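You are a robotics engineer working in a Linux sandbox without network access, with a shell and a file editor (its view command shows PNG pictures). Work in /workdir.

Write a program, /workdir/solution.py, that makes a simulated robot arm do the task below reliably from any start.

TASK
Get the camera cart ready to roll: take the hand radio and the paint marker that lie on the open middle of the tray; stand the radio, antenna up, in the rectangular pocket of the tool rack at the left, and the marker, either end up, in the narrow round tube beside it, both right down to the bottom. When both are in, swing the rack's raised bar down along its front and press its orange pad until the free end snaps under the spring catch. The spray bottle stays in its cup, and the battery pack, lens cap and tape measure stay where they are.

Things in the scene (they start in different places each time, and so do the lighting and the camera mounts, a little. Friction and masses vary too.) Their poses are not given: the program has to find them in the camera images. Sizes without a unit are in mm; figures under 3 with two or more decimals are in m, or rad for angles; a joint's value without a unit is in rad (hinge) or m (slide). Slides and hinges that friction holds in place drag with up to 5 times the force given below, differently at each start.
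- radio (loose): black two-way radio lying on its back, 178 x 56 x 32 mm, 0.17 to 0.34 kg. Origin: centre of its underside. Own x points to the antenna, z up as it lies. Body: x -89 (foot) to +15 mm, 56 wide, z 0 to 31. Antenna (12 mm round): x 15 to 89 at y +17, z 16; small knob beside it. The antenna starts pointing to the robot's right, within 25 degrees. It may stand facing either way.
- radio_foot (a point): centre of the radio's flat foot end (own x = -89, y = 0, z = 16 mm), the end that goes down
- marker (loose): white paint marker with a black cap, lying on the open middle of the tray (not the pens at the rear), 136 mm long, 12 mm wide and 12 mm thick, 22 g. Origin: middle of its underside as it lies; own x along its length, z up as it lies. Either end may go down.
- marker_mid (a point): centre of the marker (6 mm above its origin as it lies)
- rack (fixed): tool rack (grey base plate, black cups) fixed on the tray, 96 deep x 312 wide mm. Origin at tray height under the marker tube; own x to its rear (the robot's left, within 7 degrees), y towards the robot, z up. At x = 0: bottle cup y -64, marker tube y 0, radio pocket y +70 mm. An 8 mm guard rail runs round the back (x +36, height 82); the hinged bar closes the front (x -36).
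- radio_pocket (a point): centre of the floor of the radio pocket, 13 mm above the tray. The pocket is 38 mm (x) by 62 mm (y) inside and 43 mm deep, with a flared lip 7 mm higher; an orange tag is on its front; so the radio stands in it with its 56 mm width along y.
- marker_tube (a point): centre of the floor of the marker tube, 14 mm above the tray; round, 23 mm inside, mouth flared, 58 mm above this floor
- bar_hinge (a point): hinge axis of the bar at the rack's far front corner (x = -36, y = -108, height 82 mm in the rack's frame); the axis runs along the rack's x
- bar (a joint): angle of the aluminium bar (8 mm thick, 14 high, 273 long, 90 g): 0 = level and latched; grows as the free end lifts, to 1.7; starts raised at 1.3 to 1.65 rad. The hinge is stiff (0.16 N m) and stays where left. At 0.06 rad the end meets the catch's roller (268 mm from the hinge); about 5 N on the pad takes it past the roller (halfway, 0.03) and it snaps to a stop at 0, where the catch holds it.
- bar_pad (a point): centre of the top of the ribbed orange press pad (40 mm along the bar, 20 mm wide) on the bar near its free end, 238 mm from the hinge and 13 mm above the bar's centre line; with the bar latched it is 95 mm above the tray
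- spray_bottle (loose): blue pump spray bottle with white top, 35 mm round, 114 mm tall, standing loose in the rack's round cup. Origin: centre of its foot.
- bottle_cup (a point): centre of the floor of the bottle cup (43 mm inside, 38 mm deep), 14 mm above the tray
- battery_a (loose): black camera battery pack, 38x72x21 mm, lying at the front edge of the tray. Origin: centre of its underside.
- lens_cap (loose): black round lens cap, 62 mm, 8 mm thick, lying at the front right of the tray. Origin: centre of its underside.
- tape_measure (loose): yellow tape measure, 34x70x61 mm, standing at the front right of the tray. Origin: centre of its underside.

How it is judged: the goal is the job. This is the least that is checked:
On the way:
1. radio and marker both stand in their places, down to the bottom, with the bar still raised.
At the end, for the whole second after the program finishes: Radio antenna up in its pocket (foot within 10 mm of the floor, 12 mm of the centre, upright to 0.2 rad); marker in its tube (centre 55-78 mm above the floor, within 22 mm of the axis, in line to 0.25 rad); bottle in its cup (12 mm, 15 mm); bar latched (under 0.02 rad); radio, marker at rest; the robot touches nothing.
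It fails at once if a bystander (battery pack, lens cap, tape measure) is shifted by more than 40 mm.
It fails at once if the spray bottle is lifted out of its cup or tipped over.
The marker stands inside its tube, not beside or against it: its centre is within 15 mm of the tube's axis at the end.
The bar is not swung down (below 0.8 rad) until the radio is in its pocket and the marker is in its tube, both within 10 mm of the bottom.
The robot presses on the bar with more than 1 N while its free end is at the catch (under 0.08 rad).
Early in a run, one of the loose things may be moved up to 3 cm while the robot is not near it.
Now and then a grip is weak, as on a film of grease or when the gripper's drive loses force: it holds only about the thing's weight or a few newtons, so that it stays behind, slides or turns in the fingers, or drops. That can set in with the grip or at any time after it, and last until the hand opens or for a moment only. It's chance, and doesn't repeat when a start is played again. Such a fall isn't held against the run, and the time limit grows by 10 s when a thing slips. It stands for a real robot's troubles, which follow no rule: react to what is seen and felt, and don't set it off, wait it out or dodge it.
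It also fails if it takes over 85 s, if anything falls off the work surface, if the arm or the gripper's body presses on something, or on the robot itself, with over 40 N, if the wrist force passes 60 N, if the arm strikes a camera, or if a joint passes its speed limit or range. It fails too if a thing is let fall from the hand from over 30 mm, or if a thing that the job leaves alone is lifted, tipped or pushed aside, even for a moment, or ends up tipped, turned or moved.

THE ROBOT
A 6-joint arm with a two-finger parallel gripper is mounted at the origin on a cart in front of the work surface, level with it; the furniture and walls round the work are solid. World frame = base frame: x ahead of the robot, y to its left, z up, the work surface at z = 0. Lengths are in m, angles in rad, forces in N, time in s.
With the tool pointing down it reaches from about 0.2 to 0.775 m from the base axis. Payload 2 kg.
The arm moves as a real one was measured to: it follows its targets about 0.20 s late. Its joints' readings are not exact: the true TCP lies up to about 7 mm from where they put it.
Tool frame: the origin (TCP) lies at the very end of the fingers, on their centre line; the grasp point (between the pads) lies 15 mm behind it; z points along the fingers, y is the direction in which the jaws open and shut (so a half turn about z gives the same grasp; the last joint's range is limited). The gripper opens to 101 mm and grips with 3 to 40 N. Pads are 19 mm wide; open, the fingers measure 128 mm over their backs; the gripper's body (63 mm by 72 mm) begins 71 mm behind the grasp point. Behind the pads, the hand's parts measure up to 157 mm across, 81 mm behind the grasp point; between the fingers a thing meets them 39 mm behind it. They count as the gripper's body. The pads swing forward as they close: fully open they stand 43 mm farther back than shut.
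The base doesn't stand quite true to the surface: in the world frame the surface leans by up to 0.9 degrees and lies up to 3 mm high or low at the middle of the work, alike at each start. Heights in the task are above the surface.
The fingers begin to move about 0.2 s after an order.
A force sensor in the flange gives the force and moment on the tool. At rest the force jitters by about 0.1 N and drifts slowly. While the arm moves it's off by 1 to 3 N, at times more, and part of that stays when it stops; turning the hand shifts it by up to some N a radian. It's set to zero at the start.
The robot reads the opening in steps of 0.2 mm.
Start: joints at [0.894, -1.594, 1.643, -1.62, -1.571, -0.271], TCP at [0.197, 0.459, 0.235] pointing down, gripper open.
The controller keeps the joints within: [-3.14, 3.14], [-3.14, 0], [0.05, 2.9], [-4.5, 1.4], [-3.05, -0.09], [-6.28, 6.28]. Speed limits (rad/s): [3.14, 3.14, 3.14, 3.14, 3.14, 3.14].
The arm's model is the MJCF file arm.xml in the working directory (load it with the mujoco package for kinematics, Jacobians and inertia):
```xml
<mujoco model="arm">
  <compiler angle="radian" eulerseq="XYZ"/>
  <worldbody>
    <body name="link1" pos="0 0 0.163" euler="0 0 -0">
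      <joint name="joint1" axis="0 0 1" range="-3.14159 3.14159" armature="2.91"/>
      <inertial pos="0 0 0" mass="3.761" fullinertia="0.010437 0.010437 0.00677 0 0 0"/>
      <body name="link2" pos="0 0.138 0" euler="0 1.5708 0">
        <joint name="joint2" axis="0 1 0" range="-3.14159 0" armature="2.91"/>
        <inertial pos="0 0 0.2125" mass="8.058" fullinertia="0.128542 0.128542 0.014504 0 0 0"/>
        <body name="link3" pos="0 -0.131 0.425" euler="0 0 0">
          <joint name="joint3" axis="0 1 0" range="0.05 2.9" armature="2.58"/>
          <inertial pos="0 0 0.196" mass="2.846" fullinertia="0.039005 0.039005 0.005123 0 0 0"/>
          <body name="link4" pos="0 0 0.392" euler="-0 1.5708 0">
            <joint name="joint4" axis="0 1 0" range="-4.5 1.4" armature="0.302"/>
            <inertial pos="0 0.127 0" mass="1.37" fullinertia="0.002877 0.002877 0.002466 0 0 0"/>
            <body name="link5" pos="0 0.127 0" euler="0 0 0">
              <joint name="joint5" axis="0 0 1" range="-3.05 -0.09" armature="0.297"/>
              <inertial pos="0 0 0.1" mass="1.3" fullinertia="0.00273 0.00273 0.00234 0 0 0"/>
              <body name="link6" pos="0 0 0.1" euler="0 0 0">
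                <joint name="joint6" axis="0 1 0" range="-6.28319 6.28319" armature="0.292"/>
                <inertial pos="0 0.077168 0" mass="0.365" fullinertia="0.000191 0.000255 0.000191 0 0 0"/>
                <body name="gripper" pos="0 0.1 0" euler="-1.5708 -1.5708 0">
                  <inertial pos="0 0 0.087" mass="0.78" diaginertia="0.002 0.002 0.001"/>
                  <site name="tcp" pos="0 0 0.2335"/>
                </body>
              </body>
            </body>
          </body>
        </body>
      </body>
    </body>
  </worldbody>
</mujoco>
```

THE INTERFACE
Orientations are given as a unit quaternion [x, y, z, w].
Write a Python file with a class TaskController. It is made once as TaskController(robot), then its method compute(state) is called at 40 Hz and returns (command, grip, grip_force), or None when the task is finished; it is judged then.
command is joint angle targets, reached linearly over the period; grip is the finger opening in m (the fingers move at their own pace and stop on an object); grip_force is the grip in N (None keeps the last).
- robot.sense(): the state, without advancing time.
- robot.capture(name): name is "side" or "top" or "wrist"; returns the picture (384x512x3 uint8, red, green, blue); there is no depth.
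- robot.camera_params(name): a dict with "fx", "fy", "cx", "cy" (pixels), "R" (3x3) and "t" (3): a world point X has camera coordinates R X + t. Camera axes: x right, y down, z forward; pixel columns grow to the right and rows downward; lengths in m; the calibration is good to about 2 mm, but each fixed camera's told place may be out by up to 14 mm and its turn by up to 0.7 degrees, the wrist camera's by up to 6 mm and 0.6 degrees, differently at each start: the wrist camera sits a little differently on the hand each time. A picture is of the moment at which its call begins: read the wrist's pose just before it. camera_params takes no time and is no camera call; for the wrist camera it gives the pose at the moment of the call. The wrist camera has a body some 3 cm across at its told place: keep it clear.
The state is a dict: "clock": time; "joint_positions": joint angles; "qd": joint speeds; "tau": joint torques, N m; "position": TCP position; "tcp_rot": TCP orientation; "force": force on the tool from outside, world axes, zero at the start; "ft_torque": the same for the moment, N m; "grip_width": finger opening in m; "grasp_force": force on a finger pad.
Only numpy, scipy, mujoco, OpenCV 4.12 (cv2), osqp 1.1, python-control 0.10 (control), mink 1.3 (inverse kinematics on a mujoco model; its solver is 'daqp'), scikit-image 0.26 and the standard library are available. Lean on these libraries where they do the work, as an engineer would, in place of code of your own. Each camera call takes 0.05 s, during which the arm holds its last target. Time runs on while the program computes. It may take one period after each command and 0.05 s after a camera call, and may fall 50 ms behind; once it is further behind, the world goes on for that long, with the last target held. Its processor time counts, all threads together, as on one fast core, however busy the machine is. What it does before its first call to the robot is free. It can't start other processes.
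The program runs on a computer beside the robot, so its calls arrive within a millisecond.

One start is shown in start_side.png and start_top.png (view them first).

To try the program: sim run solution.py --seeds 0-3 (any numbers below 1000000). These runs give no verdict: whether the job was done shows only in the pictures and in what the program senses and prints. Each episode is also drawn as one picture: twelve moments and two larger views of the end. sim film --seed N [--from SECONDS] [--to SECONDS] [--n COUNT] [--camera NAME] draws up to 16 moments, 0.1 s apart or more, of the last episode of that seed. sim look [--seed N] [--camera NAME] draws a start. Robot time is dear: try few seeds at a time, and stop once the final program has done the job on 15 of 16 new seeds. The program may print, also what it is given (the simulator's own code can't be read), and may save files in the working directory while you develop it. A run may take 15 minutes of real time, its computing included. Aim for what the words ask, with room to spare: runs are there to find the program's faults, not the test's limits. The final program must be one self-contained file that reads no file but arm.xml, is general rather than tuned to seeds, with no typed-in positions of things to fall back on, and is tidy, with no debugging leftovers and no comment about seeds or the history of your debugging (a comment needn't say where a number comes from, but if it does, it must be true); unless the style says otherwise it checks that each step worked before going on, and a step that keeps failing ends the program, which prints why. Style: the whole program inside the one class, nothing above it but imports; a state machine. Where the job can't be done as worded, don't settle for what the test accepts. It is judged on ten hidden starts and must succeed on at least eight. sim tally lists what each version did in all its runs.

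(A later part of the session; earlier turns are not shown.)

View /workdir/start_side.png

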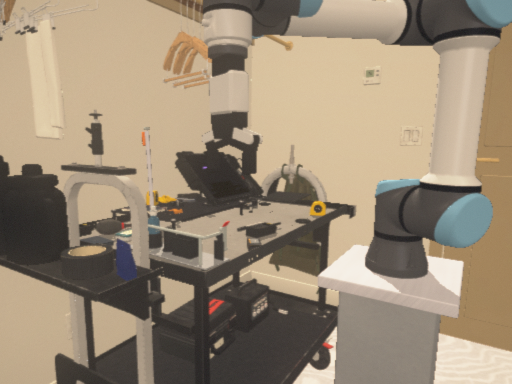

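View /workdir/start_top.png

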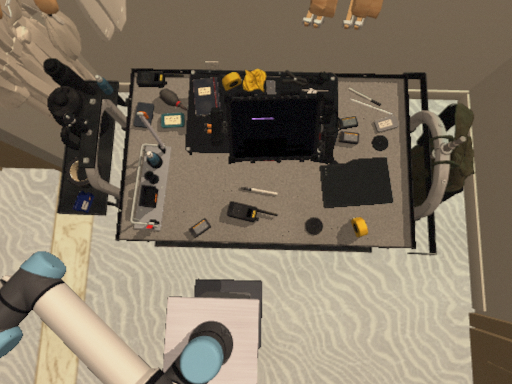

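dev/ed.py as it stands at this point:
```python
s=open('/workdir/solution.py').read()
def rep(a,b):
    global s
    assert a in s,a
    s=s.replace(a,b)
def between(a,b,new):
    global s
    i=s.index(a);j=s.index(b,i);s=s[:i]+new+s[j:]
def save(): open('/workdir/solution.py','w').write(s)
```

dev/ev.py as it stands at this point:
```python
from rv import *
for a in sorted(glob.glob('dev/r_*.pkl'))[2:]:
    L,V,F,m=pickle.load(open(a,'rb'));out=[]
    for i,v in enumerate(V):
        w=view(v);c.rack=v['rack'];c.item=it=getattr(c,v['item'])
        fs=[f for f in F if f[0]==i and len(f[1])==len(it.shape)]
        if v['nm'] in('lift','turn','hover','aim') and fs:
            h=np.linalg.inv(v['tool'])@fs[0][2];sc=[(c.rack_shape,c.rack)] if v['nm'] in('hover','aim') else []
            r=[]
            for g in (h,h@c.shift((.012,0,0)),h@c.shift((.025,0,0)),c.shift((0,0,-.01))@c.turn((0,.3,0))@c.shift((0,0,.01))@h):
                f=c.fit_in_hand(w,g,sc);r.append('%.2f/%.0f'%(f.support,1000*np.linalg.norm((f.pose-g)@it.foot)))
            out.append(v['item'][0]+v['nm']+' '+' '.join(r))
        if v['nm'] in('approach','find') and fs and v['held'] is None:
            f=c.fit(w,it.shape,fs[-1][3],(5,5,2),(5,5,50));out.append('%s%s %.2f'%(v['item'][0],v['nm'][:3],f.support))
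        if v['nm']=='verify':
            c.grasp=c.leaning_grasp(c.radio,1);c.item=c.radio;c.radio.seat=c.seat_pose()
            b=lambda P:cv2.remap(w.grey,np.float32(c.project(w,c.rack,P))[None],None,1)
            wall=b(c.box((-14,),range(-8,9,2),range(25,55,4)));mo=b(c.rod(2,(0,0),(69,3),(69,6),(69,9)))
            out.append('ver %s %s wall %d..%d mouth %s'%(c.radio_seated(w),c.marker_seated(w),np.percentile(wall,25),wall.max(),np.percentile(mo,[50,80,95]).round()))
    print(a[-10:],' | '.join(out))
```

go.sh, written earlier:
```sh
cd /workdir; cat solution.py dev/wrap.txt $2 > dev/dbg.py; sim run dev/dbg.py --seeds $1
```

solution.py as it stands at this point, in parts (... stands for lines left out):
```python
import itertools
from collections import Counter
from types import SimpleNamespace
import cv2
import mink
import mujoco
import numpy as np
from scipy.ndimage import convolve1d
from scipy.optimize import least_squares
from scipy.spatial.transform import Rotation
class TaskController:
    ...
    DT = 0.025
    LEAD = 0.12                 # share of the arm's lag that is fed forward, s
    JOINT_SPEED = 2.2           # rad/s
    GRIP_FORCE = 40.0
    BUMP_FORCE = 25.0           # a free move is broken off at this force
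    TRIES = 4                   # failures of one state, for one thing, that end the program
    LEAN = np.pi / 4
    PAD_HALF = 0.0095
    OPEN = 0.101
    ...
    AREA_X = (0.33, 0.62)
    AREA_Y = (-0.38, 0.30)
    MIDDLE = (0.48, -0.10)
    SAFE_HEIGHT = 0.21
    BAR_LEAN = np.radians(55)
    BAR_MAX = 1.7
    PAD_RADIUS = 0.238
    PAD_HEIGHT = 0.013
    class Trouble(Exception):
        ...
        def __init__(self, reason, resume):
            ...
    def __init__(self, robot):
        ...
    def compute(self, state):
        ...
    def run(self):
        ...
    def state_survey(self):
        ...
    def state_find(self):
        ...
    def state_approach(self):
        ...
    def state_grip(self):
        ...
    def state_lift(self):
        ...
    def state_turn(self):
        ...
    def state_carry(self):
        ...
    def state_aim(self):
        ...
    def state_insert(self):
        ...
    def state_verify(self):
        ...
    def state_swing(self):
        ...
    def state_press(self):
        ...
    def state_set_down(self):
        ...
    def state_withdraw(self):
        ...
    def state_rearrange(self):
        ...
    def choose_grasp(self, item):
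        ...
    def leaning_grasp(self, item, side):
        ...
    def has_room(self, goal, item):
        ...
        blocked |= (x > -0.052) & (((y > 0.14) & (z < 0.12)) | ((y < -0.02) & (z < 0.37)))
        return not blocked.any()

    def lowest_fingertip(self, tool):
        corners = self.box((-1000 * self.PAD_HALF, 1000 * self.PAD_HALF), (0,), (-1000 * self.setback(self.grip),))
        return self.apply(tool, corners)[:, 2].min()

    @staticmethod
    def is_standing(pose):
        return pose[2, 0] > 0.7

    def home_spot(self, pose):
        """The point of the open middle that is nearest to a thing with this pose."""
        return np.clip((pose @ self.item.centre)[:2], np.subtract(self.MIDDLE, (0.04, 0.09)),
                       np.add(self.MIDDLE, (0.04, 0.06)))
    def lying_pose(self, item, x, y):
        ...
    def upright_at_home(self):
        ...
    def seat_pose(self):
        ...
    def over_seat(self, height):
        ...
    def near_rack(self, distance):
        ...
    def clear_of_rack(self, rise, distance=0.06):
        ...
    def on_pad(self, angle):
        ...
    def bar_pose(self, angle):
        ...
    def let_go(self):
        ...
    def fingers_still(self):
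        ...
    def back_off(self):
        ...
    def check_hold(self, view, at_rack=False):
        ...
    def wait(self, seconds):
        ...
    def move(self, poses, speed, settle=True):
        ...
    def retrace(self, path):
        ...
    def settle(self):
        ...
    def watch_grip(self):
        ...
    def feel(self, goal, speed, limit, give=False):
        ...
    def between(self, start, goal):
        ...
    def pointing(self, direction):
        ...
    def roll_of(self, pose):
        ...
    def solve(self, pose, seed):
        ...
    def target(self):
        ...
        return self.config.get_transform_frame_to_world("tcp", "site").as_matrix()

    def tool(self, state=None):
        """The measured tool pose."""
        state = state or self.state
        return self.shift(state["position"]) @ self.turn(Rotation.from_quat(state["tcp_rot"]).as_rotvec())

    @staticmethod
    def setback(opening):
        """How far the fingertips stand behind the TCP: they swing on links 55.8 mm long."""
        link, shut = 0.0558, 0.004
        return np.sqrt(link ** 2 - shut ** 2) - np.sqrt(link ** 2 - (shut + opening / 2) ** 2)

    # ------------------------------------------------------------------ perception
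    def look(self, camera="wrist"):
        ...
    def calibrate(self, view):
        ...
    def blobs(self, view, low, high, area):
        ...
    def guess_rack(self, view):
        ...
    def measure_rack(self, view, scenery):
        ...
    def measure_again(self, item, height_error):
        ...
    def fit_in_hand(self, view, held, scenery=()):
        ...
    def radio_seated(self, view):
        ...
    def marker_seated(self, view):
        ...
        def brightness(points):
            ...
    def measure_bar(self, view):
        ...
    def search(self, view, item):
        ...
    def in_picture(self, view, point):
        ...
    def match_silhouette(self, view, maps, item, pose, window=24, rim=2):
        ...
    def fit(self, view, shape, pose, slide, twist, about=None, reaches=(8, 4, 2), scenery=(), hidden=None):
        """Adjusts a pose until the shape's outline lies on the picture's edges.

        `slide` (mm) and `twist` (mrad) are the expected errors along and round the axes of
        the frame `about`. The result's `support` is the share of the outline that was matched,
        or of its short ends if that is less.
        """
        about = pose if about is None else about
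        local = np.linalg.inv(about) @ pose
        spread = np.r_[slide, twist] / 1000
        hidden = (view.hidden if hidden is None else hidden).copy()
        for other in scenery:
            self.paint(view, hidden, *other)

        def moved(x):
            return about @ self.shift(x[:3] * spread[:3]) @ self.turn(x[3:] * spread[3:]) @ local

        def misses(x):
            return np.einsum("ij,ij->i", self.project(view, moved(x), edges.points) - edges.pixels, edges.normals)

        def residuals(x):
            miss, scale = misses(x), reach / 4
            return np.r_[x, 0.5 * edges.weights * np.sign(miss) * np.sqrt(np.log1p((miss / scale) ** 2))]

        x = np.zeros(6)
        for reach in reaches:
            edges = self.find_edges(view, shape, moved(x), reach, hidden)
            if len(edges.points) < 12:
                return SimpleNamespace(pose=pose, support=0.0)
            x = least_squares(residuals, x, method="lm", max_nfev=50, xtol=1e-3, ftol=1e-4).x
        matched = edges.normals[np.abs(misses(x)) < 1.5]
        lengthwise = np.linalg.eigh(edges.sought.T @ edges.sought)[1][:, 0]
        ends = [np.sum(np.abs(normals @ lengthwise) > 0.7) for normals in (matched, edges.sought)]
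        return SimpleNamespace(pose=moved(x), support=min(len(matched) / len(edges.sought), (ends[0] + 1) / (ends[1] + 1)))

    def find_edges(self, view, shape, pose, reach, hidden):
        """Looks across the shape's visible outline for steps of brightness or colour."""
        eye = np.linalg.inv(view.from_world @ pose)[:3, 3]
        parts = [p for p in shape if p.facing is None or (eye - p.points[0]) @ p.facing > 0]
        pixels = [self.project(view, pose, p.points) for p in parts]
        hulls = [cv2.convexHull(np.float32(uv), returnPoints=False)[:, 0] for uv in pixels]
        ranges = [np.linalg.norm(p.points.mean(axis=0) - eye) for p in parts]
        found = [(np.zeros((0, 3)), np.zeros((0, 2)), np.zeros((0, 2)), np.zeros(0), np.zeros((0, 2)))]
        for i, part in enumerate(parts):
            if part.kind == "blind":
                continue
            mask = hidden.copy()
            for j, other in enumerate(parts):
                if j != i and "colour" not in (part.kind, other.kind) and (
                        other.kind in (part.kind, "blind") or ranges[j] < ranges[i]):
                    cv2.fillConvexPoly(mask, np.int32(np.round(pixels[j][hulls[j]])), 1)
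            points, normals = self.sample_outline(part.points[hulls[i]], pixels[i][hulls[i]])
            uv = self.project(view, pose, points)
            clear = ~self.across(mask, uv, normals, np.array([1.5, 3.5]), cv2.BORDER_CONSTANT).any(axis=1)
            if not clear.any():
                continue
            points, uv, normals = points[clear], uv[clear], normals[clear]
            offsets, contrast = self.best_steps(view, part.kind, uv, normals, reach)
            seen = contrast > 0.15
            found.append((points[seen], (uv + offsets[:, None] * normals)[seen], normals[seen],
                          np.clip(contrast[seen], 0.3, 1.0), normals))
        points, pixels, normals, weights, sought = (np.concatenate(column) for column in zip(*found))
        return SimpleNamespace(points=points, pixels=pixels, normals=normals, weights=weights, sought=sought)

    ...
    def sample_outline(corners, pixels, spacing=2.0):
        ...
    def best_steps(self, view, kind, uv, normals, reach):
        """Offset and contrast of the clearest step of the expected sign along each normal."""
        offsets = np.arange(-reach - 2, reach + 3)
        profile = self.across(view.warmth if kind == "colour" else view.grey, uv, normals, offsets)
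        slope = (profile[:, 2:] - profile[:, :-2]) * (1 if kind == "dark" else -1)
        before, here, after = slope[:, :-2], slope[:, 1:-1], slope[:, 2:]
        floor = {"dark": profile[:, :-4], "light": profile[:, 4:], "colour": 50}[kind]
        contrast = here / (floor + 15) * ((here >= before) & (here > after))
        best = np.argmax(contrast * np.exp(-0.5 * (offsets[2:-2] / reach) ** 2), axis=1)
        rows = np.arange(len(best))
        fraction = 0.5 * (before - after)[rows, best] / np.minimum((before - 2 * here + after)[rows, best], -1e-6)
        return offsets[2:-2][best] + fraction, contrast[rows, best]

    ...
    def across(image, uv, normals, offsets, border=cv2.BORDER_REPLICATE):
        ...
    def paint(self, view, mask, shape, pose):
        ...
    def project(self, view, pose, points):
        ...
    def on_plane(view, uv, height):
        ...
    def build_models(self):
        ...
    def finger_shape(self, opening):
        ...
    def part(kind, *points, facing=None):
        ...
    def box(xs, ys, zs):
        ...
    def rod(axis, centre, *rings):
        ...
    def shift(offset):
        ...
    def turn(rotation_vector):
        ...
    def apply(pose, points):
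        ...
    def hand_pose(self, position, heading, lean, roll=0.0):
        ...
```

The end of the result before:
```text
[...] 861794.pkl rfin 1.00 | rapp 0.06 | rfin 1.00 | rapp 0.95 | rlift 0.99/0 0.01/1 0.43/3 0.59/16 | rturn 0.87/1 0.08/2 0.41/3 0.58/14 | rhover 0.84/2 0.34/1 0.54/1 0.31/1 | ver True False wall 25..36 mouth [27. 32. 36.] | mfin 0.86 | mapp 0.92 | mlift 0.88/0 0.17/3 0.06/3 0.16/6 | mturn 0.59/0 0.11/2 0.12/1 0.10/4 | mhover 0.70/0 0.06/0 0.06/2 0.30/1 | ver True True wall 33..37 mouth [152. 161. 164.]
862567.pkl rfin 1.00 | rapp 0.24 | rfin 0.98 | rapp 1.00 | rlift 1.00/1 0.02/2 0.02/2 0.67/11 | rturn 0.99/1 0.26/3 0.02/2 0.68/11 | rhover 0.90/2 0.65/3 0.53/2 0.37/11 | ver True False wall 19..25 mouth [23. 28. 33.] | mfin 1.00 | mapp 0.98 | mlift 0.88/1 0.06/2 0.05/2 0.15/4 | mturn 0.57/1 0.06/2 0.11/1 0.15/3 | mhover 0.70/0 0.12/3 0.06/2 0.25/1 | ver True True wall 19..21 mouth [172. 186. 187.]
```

```bash
cd /workdir/dev; python - <<'E'
from ed import *
between("        matched = edges.normals[","    def find_edges",'''        lengthwise = np.linalg.eigh(edges.normals.T @ edges.normals)[1][:, 0]
        groups = (np.ones_like(edges.seen), edges.coloured, np.abs(edges.normals @ lengthwise) > 0.7)
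        matched = edges.seen & (np.abs(misses(x)) < 1.5)
        return SimpleNamespace(pose=moved(x), support=min((matched[g].sum() + 1) / (g.sum() + 1) for g in groups))

''')
rep("the outline that was matched,\n        or of its short ends if that is less.\n","the outline that was matched,\n        or of its short ends or its coloured parts if that is less.\n")
rep("if len(edges.points) < 12:","if edges is None or edges.seen.sum() < 12:")
rep("        found = [(np.zeros((0, 3)), np.zeros((0, 2)), np.zeros((0, 2)), np.zeros(0), np.zeros((0, 2)))]","        found = []")
between("            found.append((points[seen]","    @staticmethod\n    def sample_outline",'''            found.append(dict(points=points, pixels=uv + offsets[:, None] * normals, normals=normals, seen=seen,
                              weights=np.clip(contrast, 0.3, 1.0) * seen,
                              coloured=np.full(len(seen), part.kind == "colour")))
        if not found:
            return None
        return SimpleNamespace(**{key: np.concatenate([f[key] for f in found]) for key in found[0]})

''')
rep("return offsets[2:-2][best] + fraction,","return offsets[2:-2][best] + np.clip(fraction, -1, 1),")
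save()
E
python ev.py | cut -c1-200; mkdir -p old; mv r_*.pkl old/; sh go.sh 7-14 | grep -v -e drawn -e "survey 0.0"
```

```text
447971.pkl rfin 0.98 | rapp 1.00 | rlift 0.98/0 0.02/2 0.55/3 0.29/11 | rturn 0.88/1 0.02/2 0.55/3 0.35/10 | rhover 0.83/2 0.31/3 0.02/1 0.37/5 | ver True False wall 20..26 mouth [21. 24. 33.] | mfin 
667805.pkl rfin 0.99 | rapp 0.02 | rfin 0.98 | rapp 0.99 | rlift 0.97/0 0.02/1 0.52/2 0.33/12 | rturn 0.95/1 0.31/3 0.43/3 0.35/11 | rhover 0.87/2 0.32/4 0.02/2 0.32/12 | ver True False wall 35..49 mo
681214.pkl rfin 0.89 | rapp 0.98 | rlift 0.98/0 0.02/2 0.57/3 0.30/11 | rturn 0.83/1 0.02/2 0.52/3 0.30/10 | rhover 0.79/2 0.29/4 0.55/1 0.36/2 | ver True False wall 20..25 mouth [23. 27. 29.] | mfin 
789399.pkl rfin 0.98 | rapp 0.97 | rlift 0.97/1 0.01/1 0.08/3 0.17/16 | rturn 0.96/1 0.13/0 0.02/2 0.20/4 | rhover 0.81/2 0.25/1 0.08/1 0.15/1 | ver True False wall 14..18 mouth [19. 26. 32.] | mfin 0
859675.pkl rfin 0.91 | rapp 0.23 | rfin 0.98 | rapp 1.00 | rlift 0.96/0 0.02/2 0.53/3 0.12/16 | rturn 0.97/1 0.02/2 0.44/3 0.16/16 | rhover 0.93/1 0.03/2 0.57/2 0.14/12 | ver True False wall 19..24 mo
861794.pkl rfin 1.00 | rapp 0.02 | rfin 1.00 | rapp 0.95 | rlift 0.99/0 0.01/1 0.07/3 0.17/16 | rturn 0.87/1 0.08/2 0.07/3 0.10/14 | rhover 0.84/2 0.28/1 0.54/1 0.21/1 | ver True False wall 25..36 mou
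862567.pkl rfin 1.00 | rapp 0.24 | rfin 0.98 | rapp 1.00 | rlift 1.00/1 0.02/2 0.02/2 0.33/11 | rturn 0.99/1 0.26/3 0.02/2 0.33/11 | rhover 0.90/2 0.65/3 0.53/2 0.33/11 | ver True False wall 19..25 mo
seed 7: ran (14.07 s)
  peaks (forces smoothed over 0.04 s; joint_speed as a share of its limit): {'wrist_N': 18.59, 'joint_speed': 0.7}
  printed:
    Traceback (most recent call last):
      File "/workdir/dev/dbg.py", line 980, in compute
        try: r=super().compute(st)
               ~~~~~~~~~~~~~~~^^^^
      File "/workdir/dev/dbg.py", line 81, in compute
        next(self.machine)
        ~~~~^^^^^^^^^^^^^^
      File "/workdir/dev/dbg.py", line 91, in run
        name = yield from getattr(self, "state_" + name)()
                                        ~~~~~~~~~^~~~~~
    TypeError: can only concatenate str (not "NoneType") to str
    
    /workdir/dev/r_1799219473645.pkl
seed 8: ran (14.42 s)
  peaks (forces smoothed over 0.04 s; joint_speed as a share of its limit): {'wrist_N': 19.62, 'joint_speed': 0.7}
  printed:
    Traceback (most recent call last):
      File "/workdir/dev/dbg.py", line 980, in compute
        try: r=super().compute(st)
               ~~~~~~~~~~~~~~~^^^^
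      File "/workdir/dev/dbg.py", line 81, in compute
        next(self.machine)
        ~~~~^^^^^^^^^^^^^^
      File "/workdir/dev/dbg.py", line 91, in run
        name = yield from getattr(self, "state_" + name)()
                                        ~~~~~~~~~^~~~~~
    TypeError: can only concatenate str (not "NoneType") to str
    
    /workdir/dev/r_1799219480018.pkl
seed 9: ran (21.42 s)
  peaks (forces smoothed over 0.04 s; joint_speed as a share of its limit): {'wrist_N': 22.9, 'joint_speed': 0.69}
  printed:
    6.6 s, grip: the hand bumped into something
    11.0 s, grip: the hand bumped into something
    15.6 s, grip: the hand bumped into something
    20.1 s, grip: the hand bumped into something
    Stopped in step 'grip': the hand bumped into something
    /workdir/dev/r_1799219499176.pkl
seed 10: ran (20.4 s)
  peaks (forces smoothed over 0.04 s; joint_speed as a share of its limit): {'wrist_N': 25.47, 'joint_speed': 0.7}
  printed:
    6.3 s, grip: the hand bumped into something
    10.6 s, grip: the hand bumped into something
    14.8 s, grip: the hand bumped into something
    19.1 s, grip: the hand bumped into something
    Stopped in step 'grip': the hand bumped into something
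    /workdir/dev/r_1799219488722.pkl
seed 11: ran (14.22 s)
  peaks (forces smoothed over 0.04 s; joint_speed as a share of its limit): {'wrist_N': 18.89, 'joint_speed': 0.7}
  printed:
    Traceback (most recent call last):
      File "/workdir/dev/dbg.py", line 980, in compute
        try: r=super().compute(st)
               ~~~~~~~~~~~~~~~^^^^
      File "/workdir/dev/dbg.py", line 81, in compute
        next(self.machine)
        ~~~~^^^^^^^^^^^^^^
      File "/workdir/dev/dbg.py", line 91, in run
        name = yield from getattr(self, "state_" + name)()
                                        ~~~~~~~~~^~~~~~
    TypeError: can only concatenate str (not "NoneType") to str
    
    /workdir/dev/r_1799219565842.pkl
seed 12: ran (20.22 s)
  peaks (forces smoothed over 0.04 s; joint_speed as a share of its limit): {'wrist_N': 24.11, 'joint_speed': 0.7}
  printed:
    6.3 s, grip: the hand bumped into something
    10.4 s, grip: the hand bumped into something
    14.6 s, grip: the hand bumped into something
    18.9 s, grip: the hand bumped into something
    Stopped in step 'grip': the hand bumped into something
    /workdir/dev/r_1799219587779.pkl
seed 13: ran (18.47 s)
  peaks (forces smoothed over 0.04 s; joint_speed as a share of its limit): {'wrist_N': 21.58, 'joint_speed': 0.7}
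  printed:
    6.5 s, grip: the hand bumped into something
    Traceback (most recent call last):
      File "/workdir/dev/dbg.py", line 980, in compute
        try: r=super().compute(st)
               ~~~~~~~~~~~~~~~^^^^
      File "/workdir/dev/dbg.py", line 81, in compute
        next(self.machine)
        ~~~~^^^^^^^^^^^^^^
      File "/workdir/dev/dbg.py", line 91, in run
        name = yield from getattr(self, "state_" + name)()
                                        ~~~~~~~~~^~~~~~
    TypeError: can only concatenate str (not "NoneType") to str
    
    /workdir/dev/r_1799219601611.pkl
seed 14: ran (20.32 s)
  peaks (forces smoothed over 0.04 s; joint_speed as a share of its limit): {'wrist_N': 23.39, 'joint_speed': 0.7}
  printed:
    6.3 s, grip: the hand bumped into something
    10.6 s, grip: the hand bumped into something
    14.8 s, grip: the hand bumped into something
    19.0 s, grip: the hand bumped into something
    Stopped in step 'grip': the hand bumped into something
    /workdir/dev/r_1799219603966.pkl
8 run
```

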